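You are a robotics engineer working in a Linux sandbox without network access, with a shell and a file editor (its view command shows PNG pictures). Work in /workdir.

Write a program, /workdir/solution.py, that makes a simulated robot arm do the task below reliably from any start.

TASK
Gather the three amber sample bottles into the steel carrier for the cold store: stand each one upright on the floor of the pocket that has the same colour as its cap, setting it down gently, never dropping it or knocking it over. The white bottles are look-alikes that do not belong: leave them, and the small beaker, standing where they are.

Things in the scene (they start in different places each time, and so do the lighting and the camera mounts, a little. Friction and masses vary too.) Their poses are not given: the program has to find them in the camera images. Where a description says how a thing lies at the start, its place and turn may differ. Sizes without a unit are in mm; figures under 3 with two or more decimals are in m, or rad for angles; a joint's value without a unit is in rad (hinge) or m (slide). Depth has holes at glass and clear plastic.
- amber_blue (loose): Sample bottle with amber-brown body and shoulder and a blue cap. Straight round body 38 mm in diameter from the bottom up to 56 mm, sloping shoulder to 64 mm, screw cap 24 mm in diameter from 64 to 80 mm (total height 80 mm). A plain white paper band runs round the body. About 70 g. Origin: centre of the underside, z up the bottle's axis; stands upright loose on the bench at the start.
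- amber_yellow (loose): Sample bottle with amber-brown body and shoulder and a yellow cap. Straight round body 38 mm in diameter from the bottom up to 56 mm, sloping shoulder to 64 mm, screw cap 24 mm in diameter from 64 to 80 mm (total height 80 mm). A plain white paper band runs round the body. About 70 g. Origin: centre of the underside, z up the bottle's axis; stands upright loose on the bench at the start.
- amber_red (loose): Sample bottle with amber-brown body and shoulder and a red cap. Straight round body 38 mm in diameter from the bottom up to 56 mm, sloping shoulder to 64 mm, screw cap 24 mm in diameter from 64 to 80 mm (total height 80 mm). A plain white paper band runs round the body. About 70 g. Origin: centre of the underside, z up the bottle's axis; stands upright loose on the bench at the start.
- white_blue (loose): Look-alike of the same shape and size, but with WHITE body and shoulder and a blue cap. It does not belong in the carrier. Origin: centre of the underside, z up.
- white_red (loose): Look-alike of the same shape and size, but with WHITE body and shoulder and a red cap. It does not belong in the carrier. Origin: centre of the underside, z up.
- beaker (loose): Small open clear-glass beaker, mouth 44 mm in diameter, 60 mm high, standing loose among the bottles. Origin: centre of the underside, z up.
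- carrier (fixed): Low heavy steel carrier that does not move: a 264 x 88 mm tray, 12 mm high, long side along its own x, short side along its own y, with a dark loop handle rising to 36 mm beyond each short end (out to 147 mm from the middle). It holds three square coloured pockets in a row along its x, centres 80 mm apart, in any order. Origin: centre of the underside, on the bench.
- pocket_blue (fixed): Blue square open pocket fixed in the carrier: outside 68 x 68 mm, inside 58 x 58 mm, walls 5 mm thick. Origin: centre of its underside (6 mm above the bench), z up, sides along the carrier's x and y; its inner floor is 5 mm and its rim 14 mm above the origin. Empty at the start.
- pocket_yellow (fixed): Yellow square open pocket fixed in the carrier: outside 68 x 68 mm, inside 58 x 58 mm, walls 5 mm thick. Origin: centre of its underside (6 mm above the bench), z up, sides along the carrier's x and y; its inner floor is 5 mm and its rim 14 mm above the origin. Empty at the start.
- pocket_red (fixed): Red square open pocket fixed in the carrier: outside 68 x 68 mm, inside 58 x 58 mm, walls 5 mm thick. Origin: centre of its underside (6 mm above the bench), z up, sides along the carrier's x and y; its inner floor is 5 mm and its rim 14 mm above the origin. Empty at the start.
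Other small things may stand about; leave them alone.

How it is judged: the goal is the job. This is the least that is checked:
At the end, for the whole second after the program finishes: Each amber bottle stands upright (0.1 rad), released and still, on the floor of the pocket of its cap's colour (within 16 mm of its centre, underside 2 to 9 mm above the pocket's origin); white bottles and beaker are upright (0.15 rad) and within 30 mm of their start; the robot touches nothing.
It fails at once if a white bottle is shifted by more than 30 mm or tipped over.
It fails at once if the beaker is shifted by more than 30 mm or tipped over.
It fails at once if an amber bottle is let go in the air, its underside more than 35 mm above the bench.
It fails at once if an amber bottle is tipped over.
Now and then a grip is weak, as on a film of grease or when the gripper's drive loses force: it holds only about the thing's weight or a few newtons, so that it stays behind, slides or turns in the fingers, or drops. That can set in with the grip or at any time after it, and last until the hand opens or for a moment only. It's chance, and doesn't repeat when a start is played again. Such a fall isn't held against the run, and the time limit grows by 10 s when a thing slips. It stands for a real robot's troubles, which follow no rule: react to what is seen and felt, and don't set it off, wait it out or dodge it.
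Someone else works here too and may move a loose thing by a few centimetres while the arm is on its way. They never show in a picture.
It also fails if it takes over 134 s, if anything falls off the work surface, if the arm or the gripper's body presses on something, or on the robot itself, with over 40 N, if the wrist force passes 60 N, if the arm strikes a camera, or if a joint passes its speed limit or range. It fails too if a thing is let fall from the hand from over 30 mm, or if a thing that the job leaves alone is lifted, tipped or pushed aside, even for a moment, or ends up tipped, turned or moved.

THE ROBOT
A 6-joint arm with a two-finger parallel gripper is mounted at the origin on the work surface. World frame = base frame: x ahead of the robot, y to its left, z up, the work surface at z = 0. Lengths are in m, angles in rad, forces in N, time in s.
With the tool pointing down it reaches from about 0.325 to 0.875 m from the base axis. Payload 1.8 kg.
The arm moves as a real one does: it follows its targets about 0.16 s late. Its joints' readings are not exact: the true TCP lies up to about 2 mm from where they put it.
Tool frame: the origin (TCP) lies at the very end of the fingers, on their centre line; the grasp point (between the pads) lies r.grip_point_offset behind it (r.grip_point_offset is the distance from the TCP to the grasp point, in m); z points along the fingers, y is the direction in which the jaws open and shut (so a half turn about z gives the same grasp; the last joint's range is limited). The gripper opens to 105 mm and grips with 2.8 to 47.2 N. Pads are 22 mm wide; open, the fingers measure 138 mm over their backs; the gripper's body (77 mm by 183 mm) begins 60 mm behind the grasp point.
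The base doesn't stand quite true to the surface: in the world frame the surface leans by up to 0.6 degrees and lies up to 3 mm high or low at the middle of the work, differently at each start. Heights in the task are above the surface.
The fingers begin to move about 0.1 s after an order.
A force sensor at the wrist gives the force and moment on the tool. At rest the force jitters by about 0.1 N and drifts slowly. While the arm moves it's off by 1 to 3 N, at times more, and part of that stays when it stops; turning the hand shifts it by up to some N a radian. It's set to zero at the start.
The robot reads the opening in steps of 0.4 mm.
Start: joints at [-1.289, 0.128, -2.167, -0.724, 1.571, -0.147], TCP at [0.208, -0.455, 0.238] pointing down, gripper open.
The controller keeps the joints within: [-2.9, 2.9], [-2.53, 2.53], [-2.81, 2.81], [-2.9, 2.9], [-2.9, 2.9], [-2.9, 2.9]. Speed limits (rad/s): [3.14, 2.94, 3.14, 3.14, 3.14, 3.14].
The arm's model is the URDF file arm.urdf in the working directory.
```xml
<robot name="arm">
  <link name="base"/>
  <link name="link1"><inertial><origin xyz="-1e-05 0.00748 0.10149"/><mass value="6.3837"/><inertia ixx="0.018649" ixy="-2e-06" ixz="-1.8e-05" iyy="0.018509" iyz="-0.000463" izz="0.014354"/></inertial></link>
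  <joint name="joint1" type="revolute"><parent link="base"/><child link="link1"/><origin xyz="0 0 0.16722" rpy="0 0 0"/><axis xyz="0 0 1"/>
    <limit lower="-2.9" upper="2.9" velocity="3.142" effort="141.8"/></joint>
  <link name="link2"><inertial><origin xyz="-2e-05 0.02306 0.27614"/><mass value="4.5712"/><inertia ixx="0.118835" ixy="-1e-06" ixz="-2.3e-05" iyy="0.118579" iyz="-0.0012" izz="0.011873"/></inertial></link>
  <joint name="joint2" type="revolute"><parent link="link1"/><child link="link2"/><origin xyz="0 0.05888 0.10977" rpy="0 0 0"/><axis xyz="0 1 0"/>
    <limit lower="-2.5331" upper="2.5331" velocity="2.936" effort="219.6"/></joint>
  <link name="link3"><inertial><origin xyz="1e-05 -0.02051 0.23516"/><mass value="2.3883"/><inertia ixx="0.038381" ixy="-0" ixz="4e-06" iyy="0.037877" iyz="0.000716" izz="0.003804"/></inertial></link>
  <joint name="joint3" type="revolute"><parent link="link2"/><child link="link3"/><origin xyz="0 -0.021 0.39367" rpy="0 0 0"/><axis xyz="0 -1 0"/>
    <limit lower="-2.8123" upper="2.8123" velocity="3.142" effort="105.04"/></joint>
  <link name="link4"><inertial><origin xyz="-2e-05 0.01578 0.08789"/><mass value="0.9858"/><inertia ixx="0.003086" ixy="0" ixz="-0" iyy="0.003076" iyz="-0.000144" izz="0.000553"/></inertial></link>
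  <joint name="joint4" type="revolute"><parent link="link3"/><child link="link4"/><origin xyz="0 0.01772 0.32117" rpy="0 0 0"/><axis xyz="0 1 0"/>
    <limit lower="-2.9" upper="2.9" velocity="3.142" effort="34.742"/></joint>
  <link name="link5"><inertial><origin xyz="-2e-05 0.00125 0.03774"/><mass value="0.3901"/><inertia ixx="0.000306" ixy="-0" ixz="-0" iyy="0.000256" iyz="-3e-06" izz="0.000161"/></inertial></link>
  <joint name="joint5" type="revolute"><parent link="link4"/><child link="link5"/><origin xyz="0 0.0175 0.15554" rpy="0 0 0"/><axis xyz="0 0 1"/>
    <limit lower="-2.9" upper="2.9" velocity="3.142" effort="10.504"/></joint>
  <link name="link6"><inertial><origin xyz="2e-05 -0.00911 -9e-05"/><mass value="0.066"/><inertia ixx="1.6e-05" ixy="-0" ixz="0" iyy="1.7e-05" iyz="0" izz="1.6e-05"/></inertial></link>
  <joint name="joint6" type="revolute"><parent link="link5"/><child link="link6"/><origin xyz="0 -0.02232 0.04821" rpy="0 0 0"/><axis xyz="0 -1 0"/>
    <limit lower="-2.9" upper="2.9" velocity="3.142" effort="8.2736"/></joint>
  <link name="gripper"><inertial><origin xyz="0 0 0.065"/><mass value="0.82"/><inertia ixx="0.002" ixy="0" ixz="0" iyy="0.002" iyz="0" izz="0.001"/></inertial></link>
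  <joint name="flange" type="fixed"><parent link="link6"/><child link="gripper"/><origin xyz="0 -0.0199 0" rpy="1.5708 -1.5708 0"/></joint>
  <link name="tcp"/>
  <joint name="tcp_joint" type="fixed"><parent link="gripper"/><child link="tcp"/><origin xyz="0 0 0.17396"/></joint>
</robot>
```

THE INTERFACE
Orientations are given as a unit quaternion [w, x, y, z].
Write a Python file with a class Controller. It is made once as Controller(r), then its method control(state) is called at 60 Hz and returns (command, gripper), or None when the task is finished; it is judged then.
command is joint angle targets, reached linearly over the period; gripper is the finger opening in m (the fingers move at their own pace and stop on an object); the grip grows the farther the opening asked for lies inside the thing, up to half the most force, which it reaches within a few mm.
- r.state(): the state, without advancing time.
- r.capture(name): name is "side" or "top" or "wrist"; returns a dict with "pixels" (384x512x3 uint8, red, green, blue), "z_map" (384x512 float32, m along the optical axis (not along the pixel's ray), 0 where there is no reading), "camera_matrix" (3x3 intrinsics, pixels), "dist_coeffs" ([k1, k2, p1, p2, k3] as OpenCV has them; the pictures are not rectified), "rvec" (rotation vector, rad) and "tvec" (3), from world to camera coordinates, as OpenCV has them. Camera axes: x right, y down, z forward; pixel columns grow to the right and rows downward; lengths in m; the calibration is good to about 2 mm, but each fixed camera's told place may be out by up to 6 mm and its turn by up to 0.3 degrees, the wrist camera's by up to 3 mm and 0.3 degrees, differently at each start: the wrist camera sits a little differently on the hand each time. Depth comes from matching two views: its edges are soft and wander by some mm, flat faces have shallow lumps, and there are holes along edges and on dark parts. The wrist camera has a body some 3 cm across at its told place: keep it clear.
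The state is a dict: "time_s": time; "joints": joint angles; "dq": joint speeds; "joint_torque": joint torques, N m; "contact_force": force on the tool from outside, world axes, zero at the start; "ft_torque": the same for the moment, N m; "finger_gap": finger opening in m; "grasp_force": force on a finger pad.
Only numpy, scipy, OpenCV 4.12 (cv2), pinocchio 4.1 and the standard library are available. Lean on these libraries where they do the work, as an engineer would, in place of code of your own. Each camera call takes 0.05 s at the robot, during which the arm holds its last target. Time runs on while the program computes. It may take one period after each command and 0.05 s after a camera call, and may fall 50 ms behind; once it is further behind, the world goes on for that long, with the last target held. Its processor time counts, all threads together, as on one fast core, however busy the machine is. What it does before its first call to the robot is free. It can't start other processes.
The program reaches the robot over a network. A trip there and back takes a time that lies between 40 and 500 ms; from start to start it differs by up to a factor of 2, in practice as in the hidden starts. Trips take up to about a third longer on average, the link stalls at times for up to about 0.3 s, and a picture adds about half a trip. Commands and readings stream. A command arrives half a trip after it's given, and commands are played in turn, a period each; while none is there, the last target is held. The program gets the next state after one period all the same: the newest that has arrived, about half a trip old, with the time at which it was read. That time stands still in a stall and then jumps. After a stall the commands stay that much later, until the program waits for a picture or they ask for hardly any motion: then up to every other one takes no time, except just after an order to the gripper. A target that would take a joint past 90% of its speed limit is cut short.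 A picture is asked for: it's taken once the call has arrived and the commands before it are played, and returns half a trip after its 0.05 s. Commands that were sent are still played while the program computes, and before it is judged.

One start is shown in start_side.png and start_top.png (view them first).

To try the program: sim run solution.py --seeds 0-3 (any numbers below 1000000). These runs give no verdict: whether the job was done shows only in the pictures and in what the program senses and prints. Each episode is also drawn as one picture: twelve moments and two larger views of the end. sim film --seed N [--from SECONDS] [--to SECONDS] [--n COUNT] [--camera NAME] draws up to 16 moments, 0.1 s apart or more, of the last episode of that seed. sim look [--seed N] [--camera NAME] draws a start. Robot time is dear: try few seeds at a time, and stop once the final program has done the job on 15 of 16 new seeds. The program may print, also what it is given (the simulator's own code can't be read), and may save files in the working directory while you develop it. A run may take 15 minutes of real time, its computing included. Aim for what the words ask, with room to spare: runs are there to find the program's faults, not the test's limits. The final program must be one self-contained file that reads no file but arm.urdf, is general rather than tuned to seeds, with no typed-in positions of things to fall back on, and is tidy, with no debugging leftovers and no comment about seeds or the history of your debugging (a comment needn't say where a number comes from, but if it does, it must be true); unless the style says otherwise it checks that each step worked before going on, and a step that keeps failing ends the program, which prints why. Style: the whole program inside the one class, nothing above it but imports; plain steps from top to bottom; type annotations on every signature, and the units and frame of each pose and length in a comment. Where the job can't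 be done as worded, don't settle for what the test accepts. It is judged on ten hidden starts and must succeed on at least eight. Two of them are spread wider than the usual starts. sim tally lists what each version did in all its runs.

View /workdir/start_side.png

View /workdir/start_top.png

```bash
cd /workdir; ls -la; cat arm.urdf | head -50; sim --help; nproc; python3 --version
```

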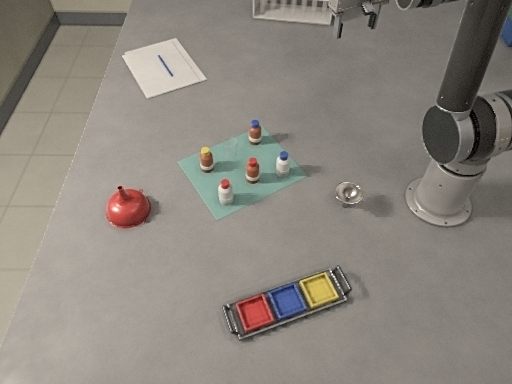

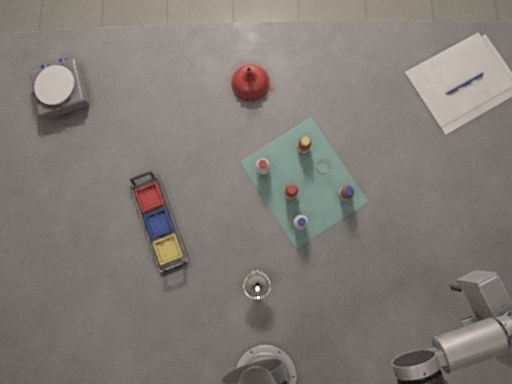

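```text
total 512
drwxr-xr-x  3 agent agent   4096 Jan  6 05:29 .
drwxr-xr-x 23 root  root    4096 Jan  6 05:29 ..
-rw-r--r--  1 agent agent   3051 Jan  1  1970 arm.urdf
drwxr-xr-x  2 agent agent   4096 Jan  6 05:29 pics
-rw-r--r--  1 agent agent 249826 Jan  1  1970 start_side.png
-rw-r--r--  1 agent agent 254422 Jan  1  1970 start_top.png
<robot name="arm">
  <link name="base"/>
  <link name="link1"><inertial><origin xyz="-1e-05 0.00748 0.10149"/><mass value="6.3837"/><inertia ixx="0.018649" ixy="-2e-06" ixz="-1.8e-05" iyy="0.018509" iyz="-0.000463" izz="0.014354"/></inertial></link>
  <joint name="joint1" type="revolute"><parent link="base"/><child link="link1"/><origin xyz="0 0 0.16722" rpy="0 0 0"/><axis xyz="0 0 1"/>
    <limit lower="-2.9" upper="2.9" velocity="3.142" effort="141.8"/></joint>
  <link name="link2"><inertial><origin xyz="-2e-05 0.02306 0.27614"/><mass value="4.5712"/><inertia ixx="0.118835" ixy="-1e-06" ixz="-2.3e-05" iyy="0.118579" iyz="-0.0012" izz="0.011873"/></inertial></link>
  <joint name="joint2" type="revolute"><parent link="link1"/><child link="link2"/><origin xyz="0 0.05888 0.10977" rpy="0 0 0"/><axis xyz="0 1 0"/>
    <limit lower="-2.5331" upper="2.5331" velocity="2.936" effort="219.6"/></joint>
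  <link name="link3"><inertial><origin xyz="1e-05 -0.02051 0.23516"/><mass value="2.3883"/><inertia ixx="0.038381" ixy="-0" ixz="4e-06" iyy="0.037877" iyz="0.000716" izz="0.003804"/></inertial></link>
  <joint name="joint3" type="revolute"><parent link="link2"/><child link="link3"/><origin xyz="0 -0.021 0.39367" rpy="0 0 0"/><axis xyz="0 -1 0"/>
    <limit lower="-2.8123" upper="2.8123" velocity="3.142" effort="105.04"/></joint>
  <link name="link4"><inertial><origin xyz="-2e-05 0.01578 0.08789"/><mass value="0.9858"/><inertia ixx="0.003086" ixy="0" ixz="-0" iyy="0.003076" iyz="-0.000144" izz="0.000553"/></inertial></link>
  <joint name="joint4" type="revolute"><parent link="link3"/><child link="link4"/><origin xyz="0 0.01772 0.32117" rpy="0 0 0"/><axis xyz="0 1 0"/>
    <limit lower="-2.9" upper="2.9" velocity="3.142" effort="34.742"/></joint>
  <link name="link5"><inertial><origin xyz="-2e-05 0.00125 0.03774"/><mass value="0.3901"/><inertia ixx="0.000306" ixy="-0" ixz="-0" iyy="0.000256" iyz="-3e-06" izz="0.000161"/></inertial></link>
  <joint name="joint5" type="revolute"><parent link="link4"/><child link="link5"/><origin xyz="0 0.0175 0.15554" rpy="0 0 0"/><axis xyz="0 0 1"/>
    <limit lower="-2.9" upper="2.9" velocity="3.142" effort="10.504"/></joint>
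  <link name="link6"><inertial><origin xyz="2e-05 -0.00911 -9e-05"/><mass value="0.066"/><inertia ixx="1.6e-05" ixy="-0" ixz="0" iyy="1.7e-05" iyz="0" izz="1.6e-05"/></inertial></link>
  <joint name="joint6" type="revolute"><parent link="link5"/><child link="link6"/><origin xyz="0 -0.02232 0.04821" rpy="0 0 0"/><axis xyz="0 -1 0"/>
    <limit lower="-2.9" upper="2.9" velocity="3.142" effort="8.2736"/></joint>
  <link name="gripper"><inertial><origin xyz="0 0 0.065"/><mass value="0.82"/><inertia ixx="0.002" ixy="0" ixz="0" iyy="0.002" iyz="0" izz="0.001"/></inertial></link>
  <joint name="flange" type="fixed"><parent link="link6"/><child link="gripper"/><origin xyz="0 -0.0199 0" rpy="1.5708 -1.5708 0"/></joint>
  <link name="tcp"/>
  <joint name="tcp_joint" type="fixed"><parent link="gripper"/><child link="tcp"/><origin xyz="0 0 0.17396"/></joint>
</robot>usage: sim [-h] {run,look,film,tally} ...

positional arguments:
  {run,look,film,tally}

options:
  -h, --help            show this help message and exit
4
Python 3.13.15
```

```bash
cd /workdir; sim run --help; sim look --help; sim film --help; sim tally --help; for s in 1 2 3 4 5 6; do sim look --seed $s; done; sim look --seed 1 --camera wrist; ls pics
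```

```text
usage: sim run [-h] [--seeds SEEDS] [--film] program

positional arguments:
  program

options:
  -h, --help     show this help message and exit
  --seeds SEEDS
  --film
usage: sim look [-h] [--seed SEED] [--camera CAMERA]

options:
  -h, --help       show this help message and exit
  --seed SEED
  --camera CAMERA
usage: sim film [-h] [--seed SEED] [--from START] [--to STOP] [--n N]
                [--camera CAMERA]

options:
  -h, --help       show this help message and exit
  --seed SEED
  --from START
  --to STOP
  --n N
  --camera CAMERA
usage: sim tally [-h] [program]

positional arguments:
  program

options:
  -h, --help  show this help message and exit
picture: /workdir/pics/look_1.png
picture: /workdir/pics/look_2.png
picture: /workdir/pics/look_3.png
picture: /workdir/pics/look_4.png
picture: /workdir/pics/look_5.png
picture: /workdir/pics/look_6.png
picture: /workdir/pics/look_7.png
look_1.png
look_2.png
look_3.png
look_4.png
look_5.png
look_6.png
look_7.png
```

```bash
cd /workdir; python3 -c "
import cv2,numpy as np
ims=[cv2.imread(f'pics/look_{i}.png') for i in range(1,8)]
print([i.shape for i in ims])
"
```

View /workdir/pics/look_1.png

View /workdir/pics/look_7.png

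```text
[(384, 512, 3), (384, 512, 3), (384, 512, 3), (384, 512, 3), (384, 512, 3), (384, 512, 3), (384, 512, 3)]
```

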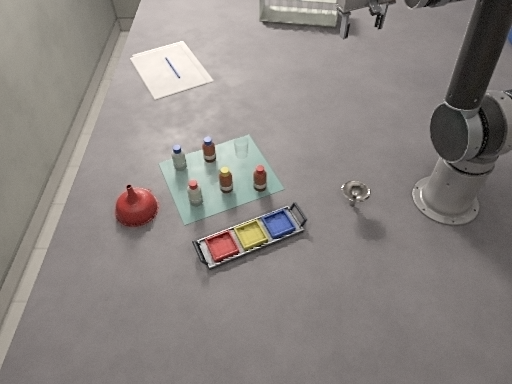

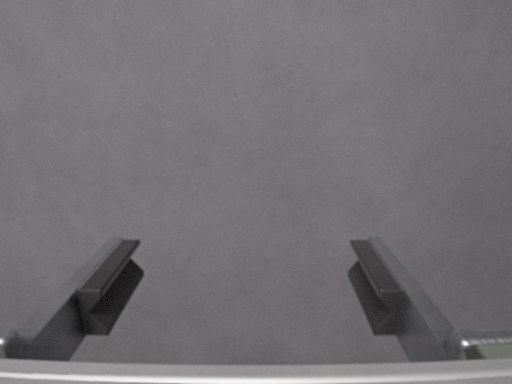

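```bash
cd /workdir; for s in 1 2 3 4 5 6 7 8 9 10 11 12; do sim look --seed $s --camera top; done; python3 -c "
import cv2,numpy as np
ims=[cv2.imread(f'pics/look_{i}.png') for i in range(8,20)]
cv2.imwrite('m1.png',np.vstack([np.hstack(ims[i*3:i*3+3]) for i in range(4)]))
ims=[cv2.imread(f'pics/look_{i}.png') for i in range(1,7)]
cv2.imwrite('m2.png',np.vstack([np.hstack(ims[i*3:i*3+3]) for i in range(2)]))
"
```

View /workdir/m1.png

View /workdir/m2.png

```text
picture: /workdir/pics/look_8.png
picture: /workdir/pics/look_9.png
picture: /workdir/pics/look_10.png
picture: /workdir/pics/look_11.png
picture: /workdir/pics/look_12.png
picture: /workdir/pics/look_13.png
picture: /workdir/pics/look_14.png
picture: /workdir/pics/look_15.png
picture: /workdir/pics/look_16.png
picture: /workdir/pics/look_17.png
picture: /workdir/pics/look_18.png
picture: /workdir/pics/look_19.png
```

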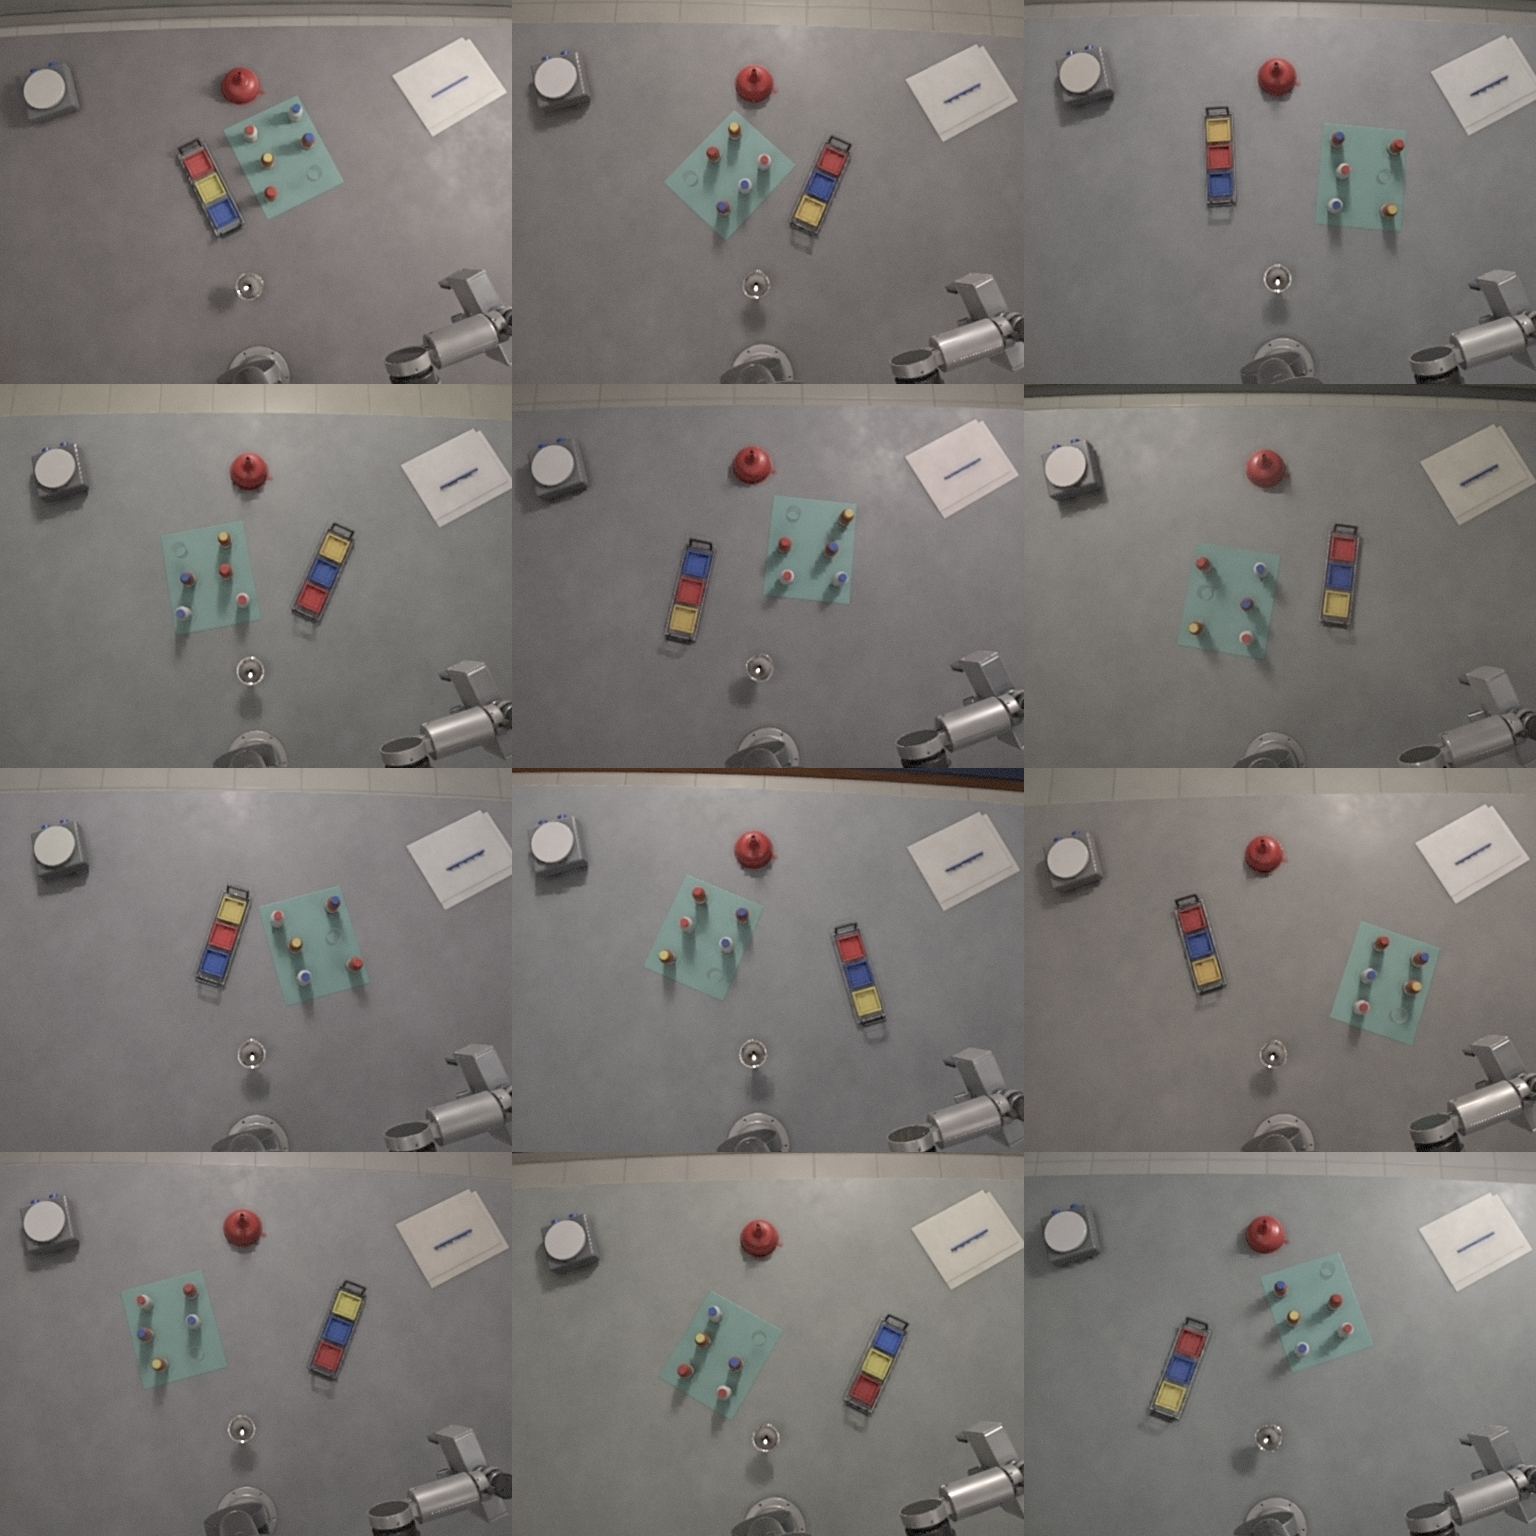

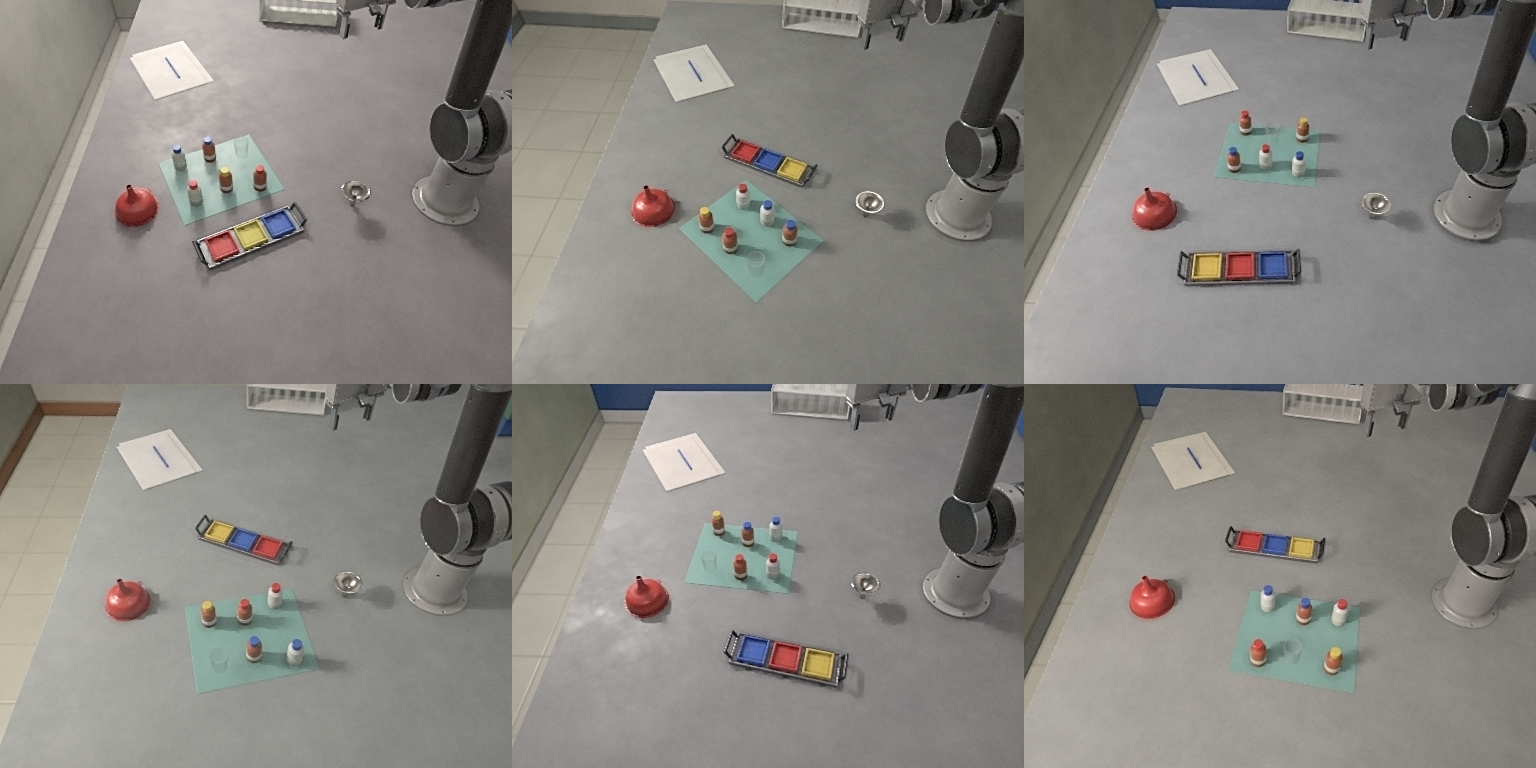

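```bash
mkdir -p /workdir/dev/data; cd /workdir; cat > dev/probe.py <<'E'
import numpy as np, pinocchio as pin, pickle, time, cv2, os
class Controller:
    def __init__(s, r):
        s.r=r; s.m=pin.buildModelFromUrdf('arm.urdf'); s.d=s.m.createData(); s.f=s.m.getFrameId('tcp')
        s.g=s.run(); s.log=[]; s.caps=[]
    def fk(s,q):
        pin.framesForwardKinematics(s.m,s.d,q); return s.d.oMf[s.f].copy()
    def ik(s,T,q):
        q=q.copy()
        for _ in range(50):
            e=pin.log6(s.fk(q).actInv(T)).vector
            if np.linalg.norm(e)<1e-6:break
            J=pin.computeFrameJacobian(s.m,s.d,q,s.f)
            dq=np.linalg.solve(J.T@J+1e-6*np.eye(6),J.T@e); q+=dq*min(1,.3/abs(dq).max())
        return q
    def control(s,st):
        s.st=st; s.log.append(st)
        return next(s.g,None)
    def go(s,p,yaw,T,g=.105):
        R=pin.rpy.rpyToMatrix(0,0,yaw)@np.diag([-1.,1,-1])
        q1=s.ik(pin.SE3(R,np.array(p)),s.q); q0=s.q; print(q1.round(2))
        n=int(T*60)
        for i in range(n):
            u=(i+1)/n; u=u**3*(10-15*u+6*u*u); s.q=q0+(q1-q0)*u; yield s.q,g
        for i in range(30): yield s.q,g
    def cap(s,n):
        c=s.r.capture(n); c['name']=n; c['state']=s.r.state(); c['q']=s.q; s.caps.append(c); print(n,s.st['time_s'],c['state']['time_s'])
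    def run(s):
        s.q=np.array(s.st['joints']); print(s.st, s.r.grip_point_offset,[a for a in dir(s.r) if a[0]!='_'], s.fk(s.q))
        for n in ('top','side','wrist'): s.cap(n)
        c=s.caps[0]; hsv=cv2.cvtColor(c['pixels'],cv2.COLOR_RGB2HSV)
        m=(abs(hsv[...,0].astype(int)-80)<12)&(hsv[...,1]>60)&(c['z_map']>0)
        v,u=np.nonzero(m); xy=cv2.undistortPoints(np.c_[u,v].astype(float)[:,None],c['camera_matrix'],c['dist_coeffs'])[:,0]
        P=(np.c_[xy,np.ones(len(xy))]*c['z_map'][m][:,None]-np.ravel(c['tvec']))@cv2.Rodrigues(c['rvec'])[0]
        p=np.median(P,0); print('mat',p)
        yield from s.go([p[0]-.03,p[1],.25],0,2.5); s.cap('wrist')
        yield from s.go([p[0],p[1],.12],0,1.); s.cap('wrist')
        yield from s.go([p[0],p[1],.12],1.3,1.3,.06); s.cap('wrist'); s.cap('top'); s.cap('side')
        k=len(os.listdir('dev/data'))
        pickle.dump((s.caps,s.log),open(f'dev/data/p{k}_{int(p[0]*1e4)}.pkl','wb'))
E
time sim run dev/probe.py --seeds 1-2; ls dev/data
```

```text
seed 1: stopped at 0.67 s: the program stopped with an error, or used up its computing time (0.67 s)
  peaks (forces smoothed over 0.04 s; joint_speed as a share of its limit): {'wrist_N': 0.01, 'joint_speed': 0.0}
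  printed:
    Traceback (most recent call last):
      File "/workdir/dev/probe.py", line 18, in control
        return next(s.g,None)
      File "/workdir/dev/probe.py", line 33, in run
        v,u=np.nonzero(m); xy=cv2.undistortPoints(np.c_[u,v].astype(float)[:,None],c['camera_matrix'],c['dist_coeffs'])[:,0]
                              ~~~~~~~~~~~~~~~~~~~^^^^^^^^^^^^^^^^^^^^^^^^^^^^^^^^^^^^^^^^^^^^^^^^^^^^^^^^^^^^^^^^^^^^^^
    cv2.error: OpenCV(4.12.0) /io/opencv/modules/calib3d/src/undistort.dispatch.cpp:347: error: (-215:Assertion failed) CV_IS_MAT(_src) && CV_IS_MAT(_dst) && (_src->rows == 1 || _src->cols == 1) && (_dst->rows == 1 || _dst->cols == 1) && _src->cols + _src->rows - 1 == _dst->rows + _dst->cols - 1 && (CV_MAT_TYPE(_src->type) == CV_32FC2 || CV_MAT_TYPE(_src->type) == CV_64FC2) && (CV_MAT_TYPE(_dst->type) == CV_32FC2 || CV_MAT_TYPE(_dst->type) == CV_64FC2) in function 'cvUndistortPointsInternal'
    
    {'time_s': 0.0, 'joints': array([-1.28870435,  0.12880674, -2.16789413, -0.72374312,  1.5707975 ,
           -0.14669911]), 'dq': array([-0.00040811,  0.00023773, -0.00158282, -0.00028977,  0.00203119,
            0.00147717]), 'joint_torque': array([ 1.34962285e-01, -1.67067550e+01,  1.92564757e+01, -3.29206926e+00,
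            1.19278070e-02,  7.04173521e-03]), 'contact_force': array([0., 0., 0.]), 'ft_torque': array([0.00709726, 0.00473123, 0.00267432]), 'grasp_force': 0.0, 'finger_gap': 0.10528} 0.0115 ['IKError', 'capture', 'grip_point_offset', 'state']   R =
        0.415768    -0.909471 -0.000597202
       -0.909468    -0.415768   0.00207785
     -0.00213804 -0.000320764    -0.999998
      p =  0.207739 -0.454176  0.237582
    
    top 0.0 0.1667
    side 0.0 0.3833
    wrist 0.0 0.6167
seed 2: stopped at 1.00 s: the program stopped with an error, or used up its computing time (1.0 s)
  peaks (forces smoothed over 0.04 s; joint_speed as a share of its limit): {'wrist_N': 0.01, 'joint_speed': 0.0}
  printed:
    Traceback (most recent call last):
      File "/workdir/dev/probe.py", line 18, in control
        return next(s.g,None)
      File "/workdir/dev/probe.py", line 33, in run
        v,u=np.nonzero(m); xy=cv2.undistortPoints(np.c_[u,v].astype(float)[:,None],c['camera_matrix'],c['dist_coeffs'])[:,0]
                              ~~~~~~~~~~~~~~~~~~~^^^^^^^^^^^^^^^^^^^^^^^^^^^^^^^^^^^^^^^^^^^^^^^^^^^^^^^^^^^^^^^^^^^^^^
    cv2.error: OpenCV(4.12.0) /io/opencv/modules/calib3d/src/undistort.dispatch.cpp:347: error: (-215:Assertion failed) CV_IS_MAT(_src) && CV_IS_MAT(_dst) && (_src->rows == 1 || _src->cols == 1) && (_dst->rows == 1 || _dst->cols == 1) && _src->cols + _src->rows - 1 == _dst->rows + _dst->cols - 1 && (CV_MAT_TYPE(_src->type) == CV_32FC2 || CV_MAT_TYPE(_src->type) == CV_64FC2) && (CV_MAT_TYPE(_dst->type) == CV_32FC2 || CV_MAT_TYPE(_dst->type) == CV_64FC2) in function 'cvUndistortPointsInternal'
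    
    {'time_s': 0.0, 'joints': array([-1.28869445,  0.12880302, -2.16789583, -0.72374166,  1.5708017 ,
           -0.14669788]), 'dq': array([-0.00055945, -0.00086173,  0.00109533,  0.000483  ,  0.00105827,
           -0.00139699]), 'joint_torque': array([-9.12550825e-02, -2.53954578e+01,  1.93079304e+01, -3.29739092e+00,
           -5.82586812e-03, -5.48865716e-03]), 'contact_force': array([0., 0., 0.]), 'ft_torque': array([-0.00010895,  0.00103108,  0.00077753]), 'grasp_force': 0.0, 'finger_gap': 0.10528} 0.0115 ['IKError', 'capture', 'grip_point_offset', 'state']   R =
        0.415776    -0.909467 -0.000593032
       -0.909465    -0.415776   0.00207848
     -0.00213688 -0.000324838    -0.999998
      p =  0.207744 -0.454173  0.237583
    
    top 0.0 0.2333
    side 0.0 0.575
    wrist 0.0 0.9083
2 run

real	0m2.491s
user	0m0.027s
sys	0m0.000s
```

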